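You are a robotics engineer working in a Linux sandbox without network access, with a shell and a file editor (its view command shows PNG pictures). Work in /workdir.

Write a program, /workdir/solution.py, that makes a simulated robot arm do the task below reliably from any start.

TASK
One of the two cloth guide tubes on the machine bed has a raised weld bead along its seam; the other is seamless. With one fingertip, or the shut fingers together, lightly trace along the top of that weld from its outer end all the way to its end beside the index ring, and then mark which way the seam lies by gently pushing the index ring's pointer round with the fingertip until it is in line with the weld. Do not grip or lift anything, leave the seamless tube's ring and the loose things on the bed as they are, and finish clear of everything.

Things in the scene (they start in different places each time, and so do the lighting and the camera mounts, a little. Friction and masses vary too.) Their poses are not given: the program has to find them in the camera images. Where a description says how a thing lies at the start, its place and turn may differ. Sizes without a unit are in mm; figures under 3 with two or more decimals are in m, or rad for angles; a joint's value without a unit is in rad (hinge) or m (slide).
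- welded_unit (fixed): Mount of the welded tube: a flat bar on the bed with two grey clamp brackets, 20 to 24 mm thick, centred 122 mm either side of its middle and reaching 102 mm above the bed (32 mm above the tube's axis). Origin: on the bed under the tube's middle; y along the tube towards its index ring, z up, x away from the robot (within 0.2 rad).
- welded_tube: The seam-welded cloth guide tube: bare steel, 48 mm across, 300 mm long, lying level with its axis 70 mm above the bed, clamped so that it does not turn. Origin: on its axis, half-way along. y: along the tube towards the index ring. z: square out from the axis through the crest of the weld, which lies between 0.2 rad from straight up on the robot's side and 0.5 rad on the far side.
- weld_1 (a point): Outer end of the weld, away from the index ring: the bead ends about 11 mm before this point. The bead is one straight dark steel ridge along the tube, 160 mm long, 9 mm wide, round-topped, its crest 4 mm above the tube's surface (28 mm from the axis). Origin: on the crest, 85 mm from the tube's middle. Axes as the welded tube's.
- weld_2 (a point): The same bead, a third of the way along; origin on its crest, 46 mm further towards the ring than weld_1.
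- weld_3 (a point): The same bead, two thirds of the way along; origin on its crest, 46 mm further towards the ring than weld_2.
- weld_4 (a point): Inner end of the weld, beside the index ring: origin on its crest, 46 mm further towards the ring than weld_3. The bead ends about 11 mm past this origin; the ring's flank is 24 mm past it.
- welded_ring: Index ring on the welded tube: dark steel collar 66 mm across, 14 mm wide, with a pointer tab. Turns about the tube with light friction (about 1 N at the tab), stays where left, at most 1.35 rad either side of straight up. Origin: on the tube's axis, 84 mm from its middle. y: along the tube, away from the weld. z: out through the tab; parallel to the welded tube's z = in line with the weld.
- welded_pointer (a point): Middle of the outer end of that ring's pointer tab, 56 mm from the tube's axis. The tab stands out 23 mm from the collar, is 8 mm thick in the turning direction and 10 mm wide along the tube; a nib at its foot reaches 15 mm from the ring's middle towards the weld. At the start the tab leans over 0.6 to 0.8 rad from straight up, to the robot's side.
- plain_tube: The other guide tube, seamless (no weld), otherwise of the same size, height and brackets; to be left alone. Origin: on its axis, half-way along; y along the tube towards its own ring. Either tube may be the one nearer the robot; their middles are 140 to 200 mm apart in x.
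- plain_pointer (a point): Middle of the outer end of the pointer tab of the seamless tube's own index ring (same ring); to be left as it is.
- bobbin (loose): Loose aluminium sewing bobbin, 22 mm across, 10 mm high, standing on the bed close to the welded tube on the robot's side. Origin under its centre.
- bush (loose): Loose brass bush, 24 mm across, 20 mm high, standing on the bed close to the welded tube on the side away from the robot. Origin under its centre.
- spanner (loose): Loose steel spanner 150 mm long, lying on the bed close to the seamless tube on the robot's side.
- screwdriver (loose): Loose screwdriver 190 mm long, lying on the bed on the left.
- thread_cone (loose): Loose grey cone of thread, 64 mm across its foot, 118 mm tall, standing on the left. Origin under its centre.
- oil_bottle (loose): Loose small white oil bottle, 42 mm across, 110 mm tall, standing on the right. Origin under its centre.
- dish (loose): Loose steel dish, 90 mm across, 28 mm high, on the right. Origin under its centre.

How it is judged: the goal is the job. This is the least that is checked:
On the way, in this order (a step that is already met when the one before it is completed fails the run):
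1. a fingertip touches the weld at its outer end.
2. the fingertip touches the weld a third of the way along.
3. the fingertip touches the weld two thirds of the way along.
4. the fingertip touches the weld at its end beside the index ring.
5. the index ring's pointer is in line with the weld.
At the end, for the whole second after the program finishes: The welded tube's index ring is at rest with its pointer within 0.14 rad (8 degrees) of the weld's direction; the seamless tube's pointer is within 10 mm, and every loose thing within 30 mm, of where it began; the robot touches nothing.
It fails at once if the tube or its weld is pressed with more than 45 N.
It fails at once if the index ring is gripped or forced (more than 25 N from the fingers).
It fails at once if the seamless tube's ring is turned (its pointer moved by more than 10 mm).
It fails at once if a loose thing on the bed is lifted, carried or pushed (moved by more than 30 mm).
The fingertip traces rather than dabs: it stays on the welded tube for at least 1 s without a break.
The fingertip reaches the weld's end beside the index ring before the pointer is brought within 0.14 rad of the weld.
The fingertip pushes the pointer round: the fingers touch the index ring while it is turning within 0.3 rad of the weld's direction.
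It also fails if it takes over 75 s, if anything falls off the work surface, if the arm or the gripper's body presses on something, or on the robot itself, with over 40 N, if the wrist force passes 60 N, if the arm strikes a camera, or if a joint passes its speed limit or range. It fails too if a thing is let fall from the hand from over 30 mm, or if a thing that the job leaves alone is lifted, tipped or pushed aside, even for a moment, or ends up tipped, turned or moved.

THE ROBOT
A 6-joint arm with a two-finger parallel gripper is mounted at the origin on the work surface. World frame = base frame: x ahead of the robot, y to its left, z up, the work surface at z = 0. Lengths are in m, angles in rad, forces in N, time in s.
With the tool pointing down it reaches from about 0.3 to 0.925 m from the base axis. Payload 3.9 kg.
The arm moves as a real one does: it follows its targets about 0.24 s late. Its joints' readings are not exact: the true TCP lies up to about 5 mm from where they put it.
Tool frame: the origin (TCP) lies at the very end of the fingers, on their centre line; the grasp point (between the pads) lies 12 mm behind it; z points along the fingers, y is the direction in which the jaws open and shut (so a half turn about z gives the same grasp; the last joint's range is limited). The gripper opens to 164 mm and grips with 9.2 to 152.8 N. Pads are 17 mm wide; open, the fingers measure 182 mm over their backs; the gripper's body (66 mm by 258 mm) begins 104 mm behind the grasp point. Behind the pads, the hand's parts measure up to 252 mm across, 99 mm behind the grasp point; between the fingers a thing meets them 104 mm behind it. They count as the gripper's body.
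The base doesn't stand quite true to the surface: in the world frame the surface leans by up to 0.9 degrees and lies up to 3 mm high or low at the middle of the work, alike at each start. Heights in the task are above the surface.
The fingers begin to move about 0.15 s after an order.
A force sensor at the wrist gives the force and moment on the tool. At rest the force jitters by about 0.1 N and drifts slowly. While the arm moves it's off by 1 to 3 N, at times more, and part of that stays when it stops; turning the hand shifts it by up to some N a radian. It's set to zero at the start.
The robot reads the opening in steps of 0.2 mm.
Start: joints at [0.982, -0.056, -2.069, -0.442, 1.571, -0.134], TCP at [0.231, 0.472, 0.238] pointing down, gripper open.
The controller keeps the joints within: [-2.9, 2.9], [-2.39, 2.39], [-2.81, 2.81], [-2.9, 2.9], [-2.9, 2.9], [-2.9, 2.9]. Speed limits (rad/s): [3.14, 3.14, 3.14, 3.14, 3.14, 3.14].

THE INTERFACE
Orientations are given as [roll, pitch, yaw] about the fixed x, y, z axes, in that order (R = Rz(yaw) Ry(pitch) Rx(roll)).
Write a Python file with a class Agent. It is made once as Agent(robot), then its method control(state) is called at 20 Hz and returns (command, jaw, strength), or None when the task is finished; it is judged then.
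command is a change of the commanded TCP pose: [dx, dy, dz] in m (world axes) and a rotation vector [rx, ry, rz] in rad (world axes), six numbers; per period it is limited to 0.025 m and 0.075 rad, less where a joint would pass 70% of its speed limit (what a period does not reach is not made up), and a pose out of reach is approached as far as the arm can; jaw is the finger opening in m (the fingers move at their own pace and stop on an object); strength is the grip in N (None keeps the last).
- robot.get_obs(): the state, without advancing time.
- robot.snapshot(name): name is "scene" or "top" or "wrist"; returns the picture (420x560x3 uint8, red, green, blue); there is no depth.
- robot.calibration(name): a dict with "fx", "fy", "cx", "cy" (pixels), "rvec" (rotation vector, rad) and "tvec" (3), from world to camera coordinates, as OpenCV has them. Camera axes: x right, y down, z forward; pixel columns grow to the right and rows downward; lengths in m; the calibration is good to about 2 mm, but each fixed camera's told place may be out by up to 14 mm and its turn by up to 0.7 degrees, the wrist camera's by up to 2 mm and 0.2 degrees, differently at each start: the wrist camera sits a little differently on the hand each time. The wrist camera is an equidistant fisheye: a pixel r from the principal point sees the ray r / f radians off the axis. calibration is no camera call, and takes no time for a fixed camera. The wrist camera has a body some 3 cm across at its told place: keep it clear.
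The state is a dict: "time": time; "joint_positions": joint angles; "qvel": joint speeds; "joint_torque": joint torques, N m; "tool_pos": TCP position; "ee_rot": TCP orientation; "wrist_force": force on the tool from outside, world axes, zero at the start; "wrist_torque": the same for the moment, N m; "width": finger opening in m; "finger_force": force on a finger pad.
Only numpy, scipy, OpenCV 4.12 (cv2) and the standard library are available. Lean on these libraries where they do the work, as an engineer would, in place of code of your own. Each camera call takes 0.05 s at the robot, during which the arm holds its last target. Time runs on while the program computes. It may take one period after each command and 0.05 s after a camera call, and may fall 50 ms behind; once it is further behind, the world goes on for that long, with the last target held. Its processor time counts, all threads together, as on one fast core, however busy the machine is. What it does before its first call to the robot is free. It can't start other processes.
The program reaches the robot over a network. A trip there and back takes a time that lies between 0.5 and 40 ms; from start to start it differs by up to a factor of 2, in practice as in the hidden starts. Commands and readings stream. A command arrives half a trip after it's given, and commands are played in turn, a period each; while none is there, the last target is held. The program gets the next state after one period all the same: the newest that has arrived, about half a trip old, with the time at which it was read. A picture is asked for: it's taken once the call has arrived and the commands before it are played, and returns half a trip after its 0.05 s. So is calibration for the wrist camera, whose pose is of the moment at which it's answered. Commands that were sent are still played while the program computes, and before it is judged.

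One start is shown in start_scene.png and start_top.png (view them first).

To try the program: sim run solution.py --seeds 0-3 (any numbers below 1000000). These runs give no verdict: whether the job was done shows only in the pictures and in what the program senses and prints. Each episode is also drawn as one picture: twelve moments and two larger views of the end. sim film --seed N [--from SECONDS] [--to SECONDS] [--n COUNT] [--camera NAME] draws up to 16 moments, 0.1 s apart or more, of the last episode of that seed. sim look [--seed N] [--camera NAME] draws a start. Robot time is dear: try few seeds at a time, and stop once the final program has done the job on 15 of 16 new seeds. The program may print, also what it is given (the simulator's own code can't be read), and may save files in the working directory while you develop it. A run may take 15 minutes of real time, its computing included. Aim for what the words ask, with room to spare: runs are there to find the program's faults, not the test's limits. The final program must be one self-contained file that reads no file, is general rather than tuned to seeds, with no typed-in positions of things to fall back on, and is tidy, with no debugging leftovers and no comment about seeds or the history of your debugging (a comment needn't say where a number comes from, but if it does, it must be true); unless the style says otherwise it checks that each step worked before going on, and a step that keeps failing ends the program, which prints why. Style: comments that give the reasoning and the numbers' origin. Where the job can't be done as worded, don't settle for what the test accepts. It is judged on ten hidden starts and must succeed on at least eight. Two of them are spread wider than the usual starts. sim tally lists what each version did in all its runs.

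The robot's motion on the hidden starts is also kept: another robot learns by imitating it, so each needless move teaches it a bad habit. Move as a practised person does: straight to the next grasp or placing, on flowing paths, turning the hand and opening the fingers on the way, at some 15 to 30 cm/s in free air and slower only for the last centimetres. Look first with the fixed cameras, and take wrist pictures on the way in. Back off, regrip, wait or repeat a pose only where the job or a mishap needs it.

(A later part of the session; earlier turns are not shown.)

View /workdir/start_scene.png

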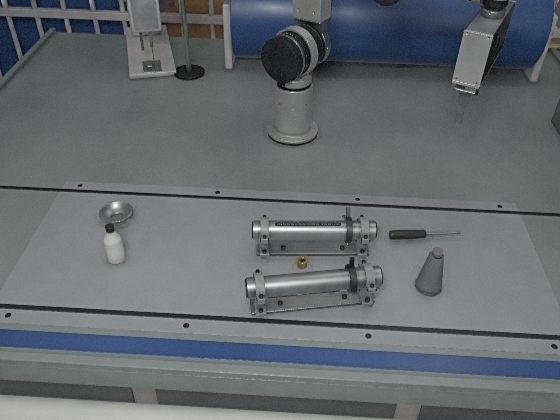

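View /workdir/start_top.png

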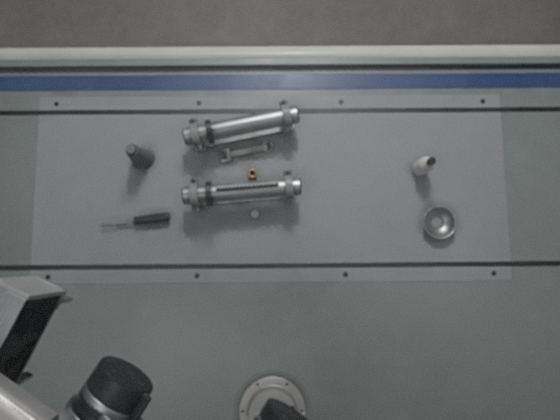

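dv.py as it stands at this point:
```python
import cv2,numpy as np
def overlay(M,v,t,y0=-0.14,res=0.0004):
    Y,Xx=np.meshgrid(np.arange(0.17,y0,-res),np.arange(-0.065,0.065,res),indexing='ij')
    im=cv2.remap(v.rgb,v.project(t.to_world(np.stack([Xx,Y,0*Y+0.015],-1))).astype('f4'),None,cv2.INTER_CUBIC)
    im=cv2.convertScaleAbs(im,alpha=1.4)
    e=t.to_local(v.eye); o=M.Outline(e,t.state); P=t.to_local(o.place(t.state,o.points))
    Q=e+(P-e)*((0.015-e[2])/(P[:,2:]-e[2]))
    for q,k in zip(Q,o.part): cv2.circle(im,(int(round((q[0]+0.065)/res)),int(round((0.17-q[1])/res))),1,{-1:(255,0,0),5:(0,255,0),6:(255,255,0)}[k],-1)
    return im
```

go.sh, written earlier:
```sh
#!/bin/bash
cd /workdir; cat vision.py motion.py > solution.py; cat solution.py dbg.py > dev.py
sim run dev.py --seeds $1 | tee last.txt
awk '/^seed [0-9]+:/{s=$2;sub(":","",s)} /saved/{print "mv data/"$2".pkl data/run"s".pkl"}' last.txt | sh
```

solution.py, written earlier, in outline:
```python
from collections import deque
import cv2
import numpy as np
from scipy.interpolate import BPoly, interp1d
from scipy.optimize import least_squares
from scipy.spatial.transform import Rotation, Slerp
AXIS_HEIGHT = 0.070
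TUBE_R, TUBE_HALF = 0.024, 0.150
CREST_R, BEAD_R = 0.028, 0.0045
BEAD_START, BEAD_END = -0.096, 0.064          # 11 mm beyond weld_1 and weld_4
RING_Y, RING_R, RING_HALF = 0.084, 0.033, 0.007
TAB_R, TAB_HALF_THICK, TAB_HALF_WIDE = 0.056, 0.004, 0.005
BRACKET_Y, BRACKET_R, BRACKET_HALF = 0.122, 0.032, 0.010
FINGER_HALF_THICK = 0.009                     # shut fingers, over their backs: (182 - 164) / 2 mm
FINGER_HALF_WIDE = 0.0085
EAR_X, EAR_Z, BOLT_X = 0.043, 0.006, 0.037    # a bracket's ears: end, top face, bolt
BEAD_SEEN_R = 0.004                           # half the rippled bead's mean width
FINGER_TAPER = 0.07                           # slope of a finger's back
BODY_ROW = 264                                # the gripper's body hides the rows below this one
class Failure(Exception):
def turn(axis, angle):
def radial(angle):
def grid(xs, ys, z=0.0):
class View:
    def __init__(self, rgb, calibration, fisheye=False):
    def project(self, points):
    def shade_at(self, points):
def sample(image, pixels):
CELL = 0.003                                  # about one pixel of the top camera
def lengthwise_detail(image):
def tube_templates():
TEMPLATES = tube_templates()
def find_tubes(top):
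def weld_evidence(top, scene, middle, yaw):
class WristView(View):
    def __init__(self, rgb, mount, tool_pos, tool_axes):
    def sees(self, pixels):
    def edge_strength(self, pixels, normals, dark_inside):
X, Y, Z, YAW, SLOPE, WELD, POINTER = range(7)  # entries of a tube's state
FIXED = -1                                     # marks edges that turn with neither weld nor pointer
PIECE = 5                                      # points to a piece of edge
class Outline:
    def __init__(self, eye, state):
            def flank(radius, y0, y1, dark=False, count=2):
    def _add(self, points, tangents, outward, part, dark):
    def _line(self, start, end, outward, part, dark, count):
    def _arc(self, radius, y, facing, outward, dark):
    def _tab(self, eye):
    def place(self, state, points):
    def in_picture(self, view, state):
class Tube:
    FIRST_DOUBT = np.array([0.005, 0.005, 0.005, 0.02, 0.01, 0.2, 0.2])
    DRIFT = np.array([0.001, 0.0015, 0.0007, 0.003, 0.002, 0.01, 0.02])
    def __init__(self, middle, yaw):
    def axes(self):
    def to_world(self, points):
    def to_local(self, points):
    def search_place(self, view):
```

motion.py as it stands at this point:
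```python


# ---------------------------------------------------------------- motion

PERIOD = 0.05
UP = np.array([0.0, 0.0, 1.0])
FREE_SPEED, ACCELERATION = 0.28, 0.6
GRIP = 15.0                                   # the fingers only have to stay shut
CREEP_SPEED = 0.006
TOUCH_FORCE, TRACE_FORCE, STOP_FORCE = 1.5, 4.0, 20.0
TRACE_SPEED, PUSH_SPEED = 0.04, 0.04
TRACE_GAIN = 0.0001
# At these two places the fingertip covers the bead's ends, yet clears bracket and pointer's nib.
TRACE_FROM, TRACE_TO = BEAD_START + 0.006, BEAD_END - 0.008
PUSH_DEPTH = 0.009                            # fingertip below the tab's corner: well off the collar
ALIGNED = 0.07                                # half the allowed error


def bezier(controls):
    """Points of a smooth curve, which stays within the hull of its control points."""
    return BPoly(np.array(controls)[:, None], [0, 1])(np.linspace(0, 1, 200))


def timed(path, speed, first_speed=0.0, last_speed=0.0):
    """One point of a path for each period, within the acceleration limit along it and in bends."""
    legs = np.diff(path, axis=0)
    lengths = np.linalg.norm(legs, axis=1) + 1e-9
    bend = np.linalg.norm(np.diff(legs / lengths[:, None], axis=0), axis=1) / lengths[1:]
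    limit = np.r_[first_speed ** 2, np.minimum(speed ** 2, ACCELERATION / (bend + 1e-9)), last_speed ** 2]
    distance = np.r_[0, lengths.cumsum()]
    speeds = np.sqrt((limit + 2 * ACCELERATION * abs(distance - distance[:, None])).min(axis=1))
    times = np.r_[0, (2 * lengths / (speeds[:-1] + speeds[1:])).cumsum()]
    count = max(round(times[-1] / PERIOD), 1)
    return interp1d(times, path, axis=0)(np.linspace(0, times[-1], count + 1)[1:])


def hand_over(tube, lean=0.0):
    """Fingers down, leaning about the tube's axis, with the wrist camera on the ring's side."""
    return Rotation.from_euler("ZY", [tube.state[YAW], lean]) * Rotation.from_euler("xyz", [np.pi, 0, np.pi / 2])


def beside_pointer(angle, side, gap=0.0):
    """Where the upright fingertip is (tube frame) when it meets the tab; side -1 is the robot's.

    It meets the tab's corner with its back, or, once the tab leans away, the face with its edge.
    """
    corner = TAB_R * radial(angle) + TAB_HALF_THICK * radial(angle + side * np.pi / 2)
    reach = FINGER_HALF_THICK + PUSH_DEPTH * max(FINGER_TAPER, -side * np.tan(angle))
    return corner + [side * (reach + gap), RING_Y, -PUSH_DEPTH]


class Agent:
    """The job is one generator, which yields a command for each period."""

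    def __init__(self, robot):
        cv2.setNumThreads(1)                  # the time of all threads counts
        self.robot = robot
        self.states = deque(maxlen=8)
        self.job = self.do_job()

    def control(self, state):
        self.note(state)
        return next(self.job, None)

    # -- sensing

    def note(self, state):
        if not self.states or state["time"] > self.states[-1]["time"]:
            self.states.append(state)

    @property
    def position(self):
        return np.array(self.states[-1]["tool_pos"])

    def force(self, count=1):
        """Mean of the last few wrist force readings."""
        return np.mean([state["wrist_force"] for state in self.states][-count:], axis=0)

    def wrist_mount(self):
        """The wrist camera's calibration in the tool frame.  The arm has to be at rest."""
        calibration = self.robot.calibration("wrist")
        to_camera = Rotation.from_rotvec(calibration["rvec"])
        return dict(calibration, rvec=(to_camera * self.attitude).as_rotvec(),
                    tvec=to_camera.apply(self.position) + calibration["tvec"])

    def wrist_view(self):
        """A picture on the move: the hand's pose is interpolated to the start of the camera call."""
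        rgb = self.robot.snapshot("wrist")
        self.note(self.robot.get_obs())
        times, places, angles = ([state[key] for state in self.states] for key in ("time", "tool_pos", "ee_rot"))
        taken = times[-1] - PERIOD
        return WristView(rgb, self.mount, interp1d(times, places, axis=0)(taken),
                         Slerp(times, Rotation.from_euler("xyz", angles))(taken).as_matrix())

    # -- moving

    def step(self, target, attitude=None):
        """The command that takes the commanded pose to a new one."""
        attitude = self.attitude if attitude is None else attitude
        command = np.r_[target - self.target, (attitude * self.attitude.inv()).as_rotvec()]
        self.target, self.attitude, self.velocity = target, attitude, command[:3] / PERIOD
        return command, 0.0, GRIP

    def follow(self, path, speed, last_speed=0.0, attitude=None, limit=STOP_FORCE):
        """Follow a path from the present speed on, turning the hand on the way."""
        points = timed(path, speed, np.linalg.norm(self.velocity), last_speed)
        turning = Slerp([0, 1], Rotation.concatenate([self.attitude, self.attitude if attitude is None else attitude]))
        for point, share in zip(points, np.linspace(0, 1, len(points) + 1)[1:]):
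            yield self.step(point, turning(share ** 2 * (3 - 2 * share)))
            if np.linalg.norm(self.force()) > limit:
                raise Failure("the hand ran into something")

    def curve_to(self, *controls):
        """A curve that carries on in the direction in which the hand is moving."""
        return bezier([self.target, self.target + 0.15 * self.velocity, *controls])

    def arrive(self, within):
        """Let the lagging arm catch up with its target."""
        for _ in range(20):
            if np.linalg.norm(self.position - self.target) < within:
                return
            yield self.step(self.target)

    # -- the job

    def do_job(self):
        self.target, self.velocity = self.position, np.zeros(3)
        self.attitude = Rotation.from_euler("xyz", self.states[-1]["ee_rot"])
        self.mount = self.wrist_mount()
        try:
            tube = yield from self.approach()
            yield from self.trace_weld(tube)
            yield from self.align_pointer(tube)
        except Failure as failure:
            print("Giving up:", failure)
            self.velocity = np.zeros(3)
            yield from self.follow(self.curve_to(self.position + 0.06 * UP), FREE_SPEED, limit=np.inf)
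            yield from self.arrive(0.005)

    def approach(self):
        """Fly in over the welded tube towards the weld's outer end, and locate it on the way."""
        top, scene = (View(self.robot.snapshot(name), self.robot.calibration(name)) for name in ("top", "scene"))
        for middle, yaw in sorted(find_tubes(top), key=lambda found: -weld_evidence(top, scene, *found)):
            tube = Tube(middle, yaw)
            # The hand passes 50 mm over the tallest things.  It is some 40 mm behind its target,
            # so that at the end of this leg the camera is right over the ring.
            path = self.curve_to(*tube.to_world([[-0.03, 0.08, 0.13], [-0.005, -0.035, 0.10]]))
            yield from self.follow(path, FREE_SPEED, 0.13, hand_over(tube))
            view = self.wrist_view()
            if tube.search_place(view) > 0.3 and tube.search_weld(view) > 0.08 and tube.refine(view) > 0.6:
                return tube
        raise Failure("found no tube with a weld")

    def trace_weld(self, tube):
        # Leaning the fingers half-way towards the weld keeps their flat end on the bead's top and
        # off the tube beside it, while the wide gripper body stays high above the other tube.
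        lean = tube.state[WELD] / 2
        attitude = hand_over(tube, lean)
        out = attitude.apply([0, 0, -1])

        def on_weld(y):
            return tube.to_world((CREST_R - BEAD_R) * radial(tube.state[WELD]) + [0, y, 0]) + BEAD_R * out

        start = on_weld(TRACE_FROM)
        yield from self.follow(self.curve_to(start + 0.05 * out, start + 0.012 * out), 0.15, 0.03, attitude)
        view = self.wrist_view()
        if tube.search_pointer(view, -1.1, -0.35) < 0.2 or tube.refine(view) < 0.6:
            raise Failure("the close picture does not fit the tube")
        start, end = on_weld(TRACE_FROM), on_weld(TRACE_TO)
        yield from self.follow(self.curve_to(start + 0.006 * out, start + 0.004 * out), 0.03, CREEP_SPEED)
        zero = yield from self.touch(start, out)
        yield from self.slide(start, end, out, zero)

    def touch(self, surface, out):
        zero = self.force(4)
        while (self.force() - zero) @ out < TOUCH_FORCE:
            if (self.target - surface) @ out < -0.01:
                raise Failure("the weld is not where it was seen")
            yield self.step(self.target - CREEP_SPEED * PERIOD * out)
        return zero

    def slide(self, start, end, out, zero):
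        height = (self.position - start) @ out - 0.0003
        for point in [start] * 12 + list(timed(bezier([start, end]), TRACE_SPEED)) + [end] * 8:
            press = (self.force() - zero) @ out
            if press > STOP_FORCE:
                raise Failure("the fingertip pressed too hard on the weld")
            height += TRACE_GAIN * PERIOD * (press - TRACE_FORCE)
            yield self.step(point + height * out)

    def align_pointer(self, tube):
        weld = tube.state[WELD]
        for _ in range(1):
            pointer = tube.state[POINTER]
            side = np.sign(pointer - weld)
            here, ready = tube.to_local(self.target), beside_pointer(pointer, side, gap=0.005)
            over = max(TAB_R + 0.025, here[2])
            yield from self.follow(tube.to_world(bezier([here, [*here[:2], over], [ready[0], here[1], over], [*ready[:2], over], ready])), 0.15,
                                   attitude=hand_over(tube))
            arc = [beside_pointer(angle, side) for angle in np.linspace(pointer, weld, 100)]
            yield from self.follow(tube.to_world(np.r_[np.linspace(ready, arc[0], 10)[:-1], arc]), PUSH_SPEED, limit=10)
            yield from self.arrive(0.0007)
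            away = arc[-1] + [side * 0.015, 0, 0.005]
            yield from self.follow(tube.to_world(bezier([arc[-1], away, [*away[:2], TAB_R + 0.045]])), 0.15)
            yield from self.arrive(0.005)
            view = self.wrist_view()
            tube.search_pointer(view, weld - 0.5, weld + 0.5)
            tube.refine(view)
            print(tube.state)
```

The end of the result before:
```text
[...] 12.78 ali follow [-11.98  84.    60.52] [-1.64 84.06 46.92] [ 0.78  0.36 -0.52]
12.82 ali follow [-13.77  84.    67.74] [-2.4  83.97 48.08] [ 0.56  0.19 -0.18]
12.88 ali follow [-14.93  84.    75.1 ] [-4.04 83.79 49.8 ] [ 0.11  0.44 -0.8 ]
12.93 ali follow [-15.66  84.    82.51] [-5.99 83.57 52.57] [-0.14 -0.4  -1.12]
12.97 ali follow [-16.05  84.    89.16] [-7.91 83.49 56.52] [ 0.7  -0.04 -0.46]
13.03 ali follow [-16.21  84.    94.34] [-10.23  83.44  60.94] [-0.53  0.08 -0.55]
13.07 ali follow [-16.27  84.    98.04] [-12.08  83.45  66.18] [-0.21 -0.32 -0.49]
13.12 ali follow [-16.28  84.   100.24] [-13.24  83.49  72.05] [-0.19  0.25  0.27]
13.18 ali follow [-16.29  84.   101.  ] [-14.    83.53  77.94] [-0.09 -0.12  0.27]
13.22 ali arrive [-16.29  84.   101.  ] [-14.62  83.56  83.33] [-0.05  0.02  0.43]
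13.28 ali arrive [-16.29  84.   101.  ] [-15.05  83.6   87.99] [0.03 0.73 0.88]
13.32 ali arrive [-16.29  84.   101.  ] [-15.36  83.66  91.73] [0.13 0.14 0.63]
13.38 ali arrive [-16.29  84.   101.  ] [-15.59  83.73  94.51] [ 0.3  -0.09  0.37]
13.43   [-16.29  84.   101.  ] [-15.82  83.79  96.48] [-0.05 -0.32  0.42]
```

```bash
cd /workdir; cat > v4.py <<'E'
import solution as M
from solution import *
from dv import *
import pickle,sys
rows=[]
for s in sys.argv[1:]:
    d=pickle.load(open(f'data/run{s}.pkl','rb')); row=[]
    for k in (0,1,len(d['pics'])-1):
        t=Tube([0,0,0],0); t.state=[f for f in d['fits'] if f[1]==k][-1][3]
        v=WristView(*d['pics'][k]); row.append(overlay(M,v,t))
    z=cv2.resize(v.rgb[150:280,225:345],None,fx=5.96,fy=5.96,interpolation=cv2.INTER_CUBIC); z=cv2.convertScaleAbs(cv2.resize(z,(z.shape[1],row[0].shape[0])),alpha=1.4)
    rows.append(np.hstack(row+[z]))
cv2.imwrite('pics/a.png',np.vstack(rows)[...,::-1])
E
python3 v4.py 2
```

View /workdir/pics/a.png

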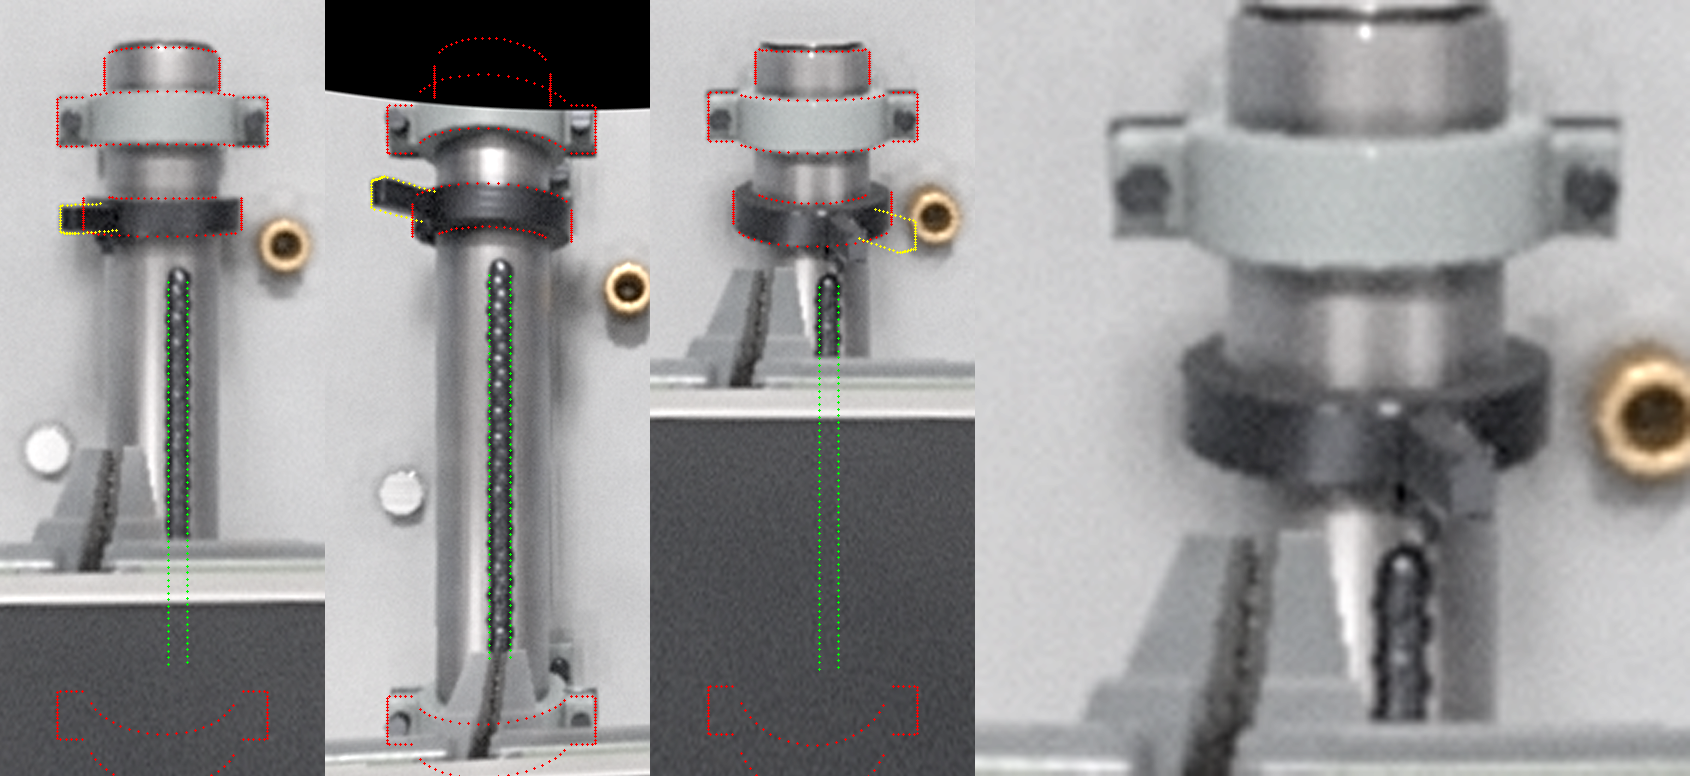

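```bash
cd /workdir; python3 - <<'E'
s=open('motion.py').read()
s=s.replace("1.5, 4.0, 20.0","2.0, 5.5, 25.0").replace("TRACE_GAIN = 0.0001","TRACE_GAIN = 0.0002").replace("= 0.04, 0.04","= 0.05, 0.04").replace("BEAD_END - 0.008","BEAD_END - 0.006")
s=s.replace("[start] * 12 +","[start] * 1 +")
s=s.replace("""[side * (reach + gap), RING_Y, -PUSH_DEPTH]""","""[side * (reach + gap), RING_Y, -PUSH_DEPTH - 1.5 * gap * np.clip(side * np.tan(angle), 0, 1)]""")
s=s.replace("[*away[:2], TAB_R + 0.045]","arc[-1] + [side * 0.05, 0, 0.06]").replace("tube.search_pointer(view, weld - 0.5, weld + 0.5)","tube.state[POINTER] = weld")
open('motion.py','w').write(s)
E
./go.sh 0,1,18,27 || true
cat > fp.py <<'E'
import pickle,sys,numpy as np
from solution import *
for s in sys.argv[1:]:
    d=pickle.load(open(f'data/run{s}.pkl','rb')); t=Tube([0,0,0],0); t.state=[f for f in d['fits'] if f[1]==1][-1][3]
    w=t.state[WELD]; out=radial(w/2); S=0.0235*radial(w)+0.0045*out
    L=[(t.to_local(st['tool_pos'])-S,st['wrist_force']@t.axes,ph) for st,p,ph in d['log']]
    sl=[l for l in L if 'slide' in l[2]]; to=[l for l in L if 'touch' in l[2]]
    print(s,'weld %.2f'%w,'h0 %.1f h1 %.1f'%(sl[1][0]@out*1e3,sl[-1][0]@out*1e3),'y %.1f %.1f'%(sl[0][0][1]*1e3,sl[-1][0][1]*1e3),'creep',len(to),'zero %.1f'%np.mean([l[1]@out for l in to[:-2]]),'lat %.1f %.1f'%tuple(f([l[0]@radial(w/2+np.pi/2)*1e3 for l in sl]) for f in (min,max)))
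    print('   F',' '.join('%.0f'%(l[1]@out) for l in sl))
    print('   P',' '.join('%.0f'%np.linalg.norm(l[1]) for l in L if 'align' in l[2]))
E
python3 fp.py 0 1 18 27; python3 v4.py 0 1 18 27
```

View /workdir/pics/a.png

```text
seed 0: stopped at 9.65 s: the force at the wrist passed 60 N (9.65 s, 0.17 s of it while the program computed)
  peaks (forces smoothed over 0.04 s; joint_speed as a share of its limit): {'wrist_N': 67.98, 'joint_speed': 0.26}
  printed:
      2.58 search_place 0.57 [ 0.4626 -0.0204  0.07   -0.2     0.      0.15   -0.7   ] 0.020
      2.58 search_weld 0.22 [ 0.4699 -0.0216  0.07   -0.14    0.      0.23   -0.7   ] 0.025
      2.58 refine 0.94 [ 0.4644 -0.0211  0.0693 -0.1894 -0.004   0.4097 -0.6341] 0.025
      3.38 search_pointer 0.51 [ 0.4644 -0.0211  0.0693 -0.1894 -0.004   0.4097 -0.47  ] 0.048
      3.38 refine 0.96 [ 0.4634 -0.02    0.0684 -0.1957  0.0001  0.4211 -0.4863] 0.020
    Giving up: the hand ran into something
seed 1: ran (12.99 s, 0.17 s of it while the program computed)
  peaks (forces smoothed over 0.04 s; joint_speed as a share of its limit): {'wrist_N': 9.0, 'joint_speed': 0.28}
  printed:
      2.78 search_place 0.51 [ 0.7032  0.0532  0.07    0.2     0.      0.15   -0.7   ] 0.028
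      2.78 search_weld 0.17 [ 0.6996  0.0525  0.07    0.17    0.     -0.1    -0.7   ] 0.033
      2.78 refine 0.9 [ 0.7006  0.0529  0.0709  0.1713 -0.0008 -0.1809 -0.6621] 0.028
      3.68 search_pointer 0.58 [ 0.7006  0.0529  0.0709  0.1713 -0.0008 -0.1809 -0.62  ] 0.052
      3.68 refine 0.93 [ 0.7007  0.054   0.0696  0.1723 -0.0007 -0.1885 -0.6453] 0.023
      11.59 refine 0.87 [ 0.7011  0.0533  0.0699  0.1722  0.0007 -0.1888 -0.1681] 0.021
    [ 0.7011  0.0533  0.0699  0.1722  0.0007 -0.1888 -0.1681]
    saved r_718601
seed 18: ran (13.49 s, 0.23 s of it while the program computed)
  peaks (forces smoothed over 0.04 s; joint_speed as a share of its limit): {'wrist_N': 18.27, 'joint_speed': 0.22}
  printed:
      2.58 search_place 0.54 [ 0.5959  0.058   0.07   -0.2     0.      0.15   -0.7   ] 0.027
      2.58 search_weld 0.22 [ 0.5971  0.0578  0.07   -0.19    0.      0.02   -0.7   ] 0.027
      2.58 refine 0.94 [ 0.5987  0.0579  0.0695 -0.1823  0.0003 -0.0836 -0.7317] 0.024
      3.43 search_pointer 0.61 [ 0.5987  0.0579  0.0695 -0.1823  0.0003 -0.0836 -0.71  ] 0.052
      3.43 refine 0.96 [ 0.5988  0.0588  0.0701 -0.1806 -0.0091 -0.0997 -0.7328] 0.025
      12.08 refine 0.94 [ 0.5986  0.0584  0.0699 -0.1808 -0.0037 -0.1046 -0.1167] 0.016
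    [ 0.5986  0.0584  0.0699 -0.1808 -0.0037 -0.1046 -0.1167]
    saved r_931122
seed 27: ran (13.88 s, 0.17 s of it while the program computed)
  peaks (forces smoothed over 0.04 s; joint_speed as a share of its limit): {'wrist_N': 16.84, 'joint_speed': 0.25}
  printed:
      3.23 search_place 0.51 [ 0.6948 -0.0821  0.07   -0.05    0.      0.15   -0.7   ] 0.026
      3.23 search_weld 0.24 [ 0.6912 -0.0819  0.07   -0.08    0.      0.41   -0.7   ] 0.020
      3.23 refine 0.82 [ 0.6898 -0.0811  0.0667 -0.092   0.0145  0.4666 -0.6938] 0.016
      3.98 search_pointer 0.44 [ 0.6898 -0.0811  0.0667 -0.092   0.0145  0.4666 -0.71  ] 0.055
      3.98 refine 0.94 [ 0.6904 -0.0804  0.0664 -0.0845  0.0209  0.465  -0.7065] 0.028
      12.48 refine 0.87 [ 0.6908 -0.0812  0.0665 -0.084   0.0185  0.4664  0.3989] 0.026
    [ 0.6908 -0.0812  0.0665 -0.084   0.0185  0.4664  0.3989]
    saved r_284052
seed 0 drawn, picture: /workdir/pics/film_16_0.png
seed 1 drawn, picture: /workdir/pics/film_16_1.png
seed 18 drawn, picture: /workdir/pics/film_16_18.png
seed 27 drawn, picture: /workdir/pics/film_16_27.png
4 run
Traceback (most recent call last):
  File "/workdir/fp.py", line 4, in <module>
    d=pickle.load(open(f'data/run{s}.pkl','rb')); t=Tube([0,0,0],0); t.state=[f for f in d['fits'] if f[1]==1][-1][3]
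                  ~~~~^^^^^^^^^^^^^^^^^^^^^^^^^
FileNotFoundError: [Errno 2] No such file or directory: 'data/run0.pkl'
Traceback (most recent call last):
  File "/workdir/v4.py", line 7, in <module>
    d=pickle.load(open(f'data/run{s}.pkl','rb')); row=[]
                  ~~~~^^^^^^^^^^^^^^^^^^^^^^^^^
FileNotFoundError: [Errno 2] No such file or directory: 'data/run0.pkl'
```

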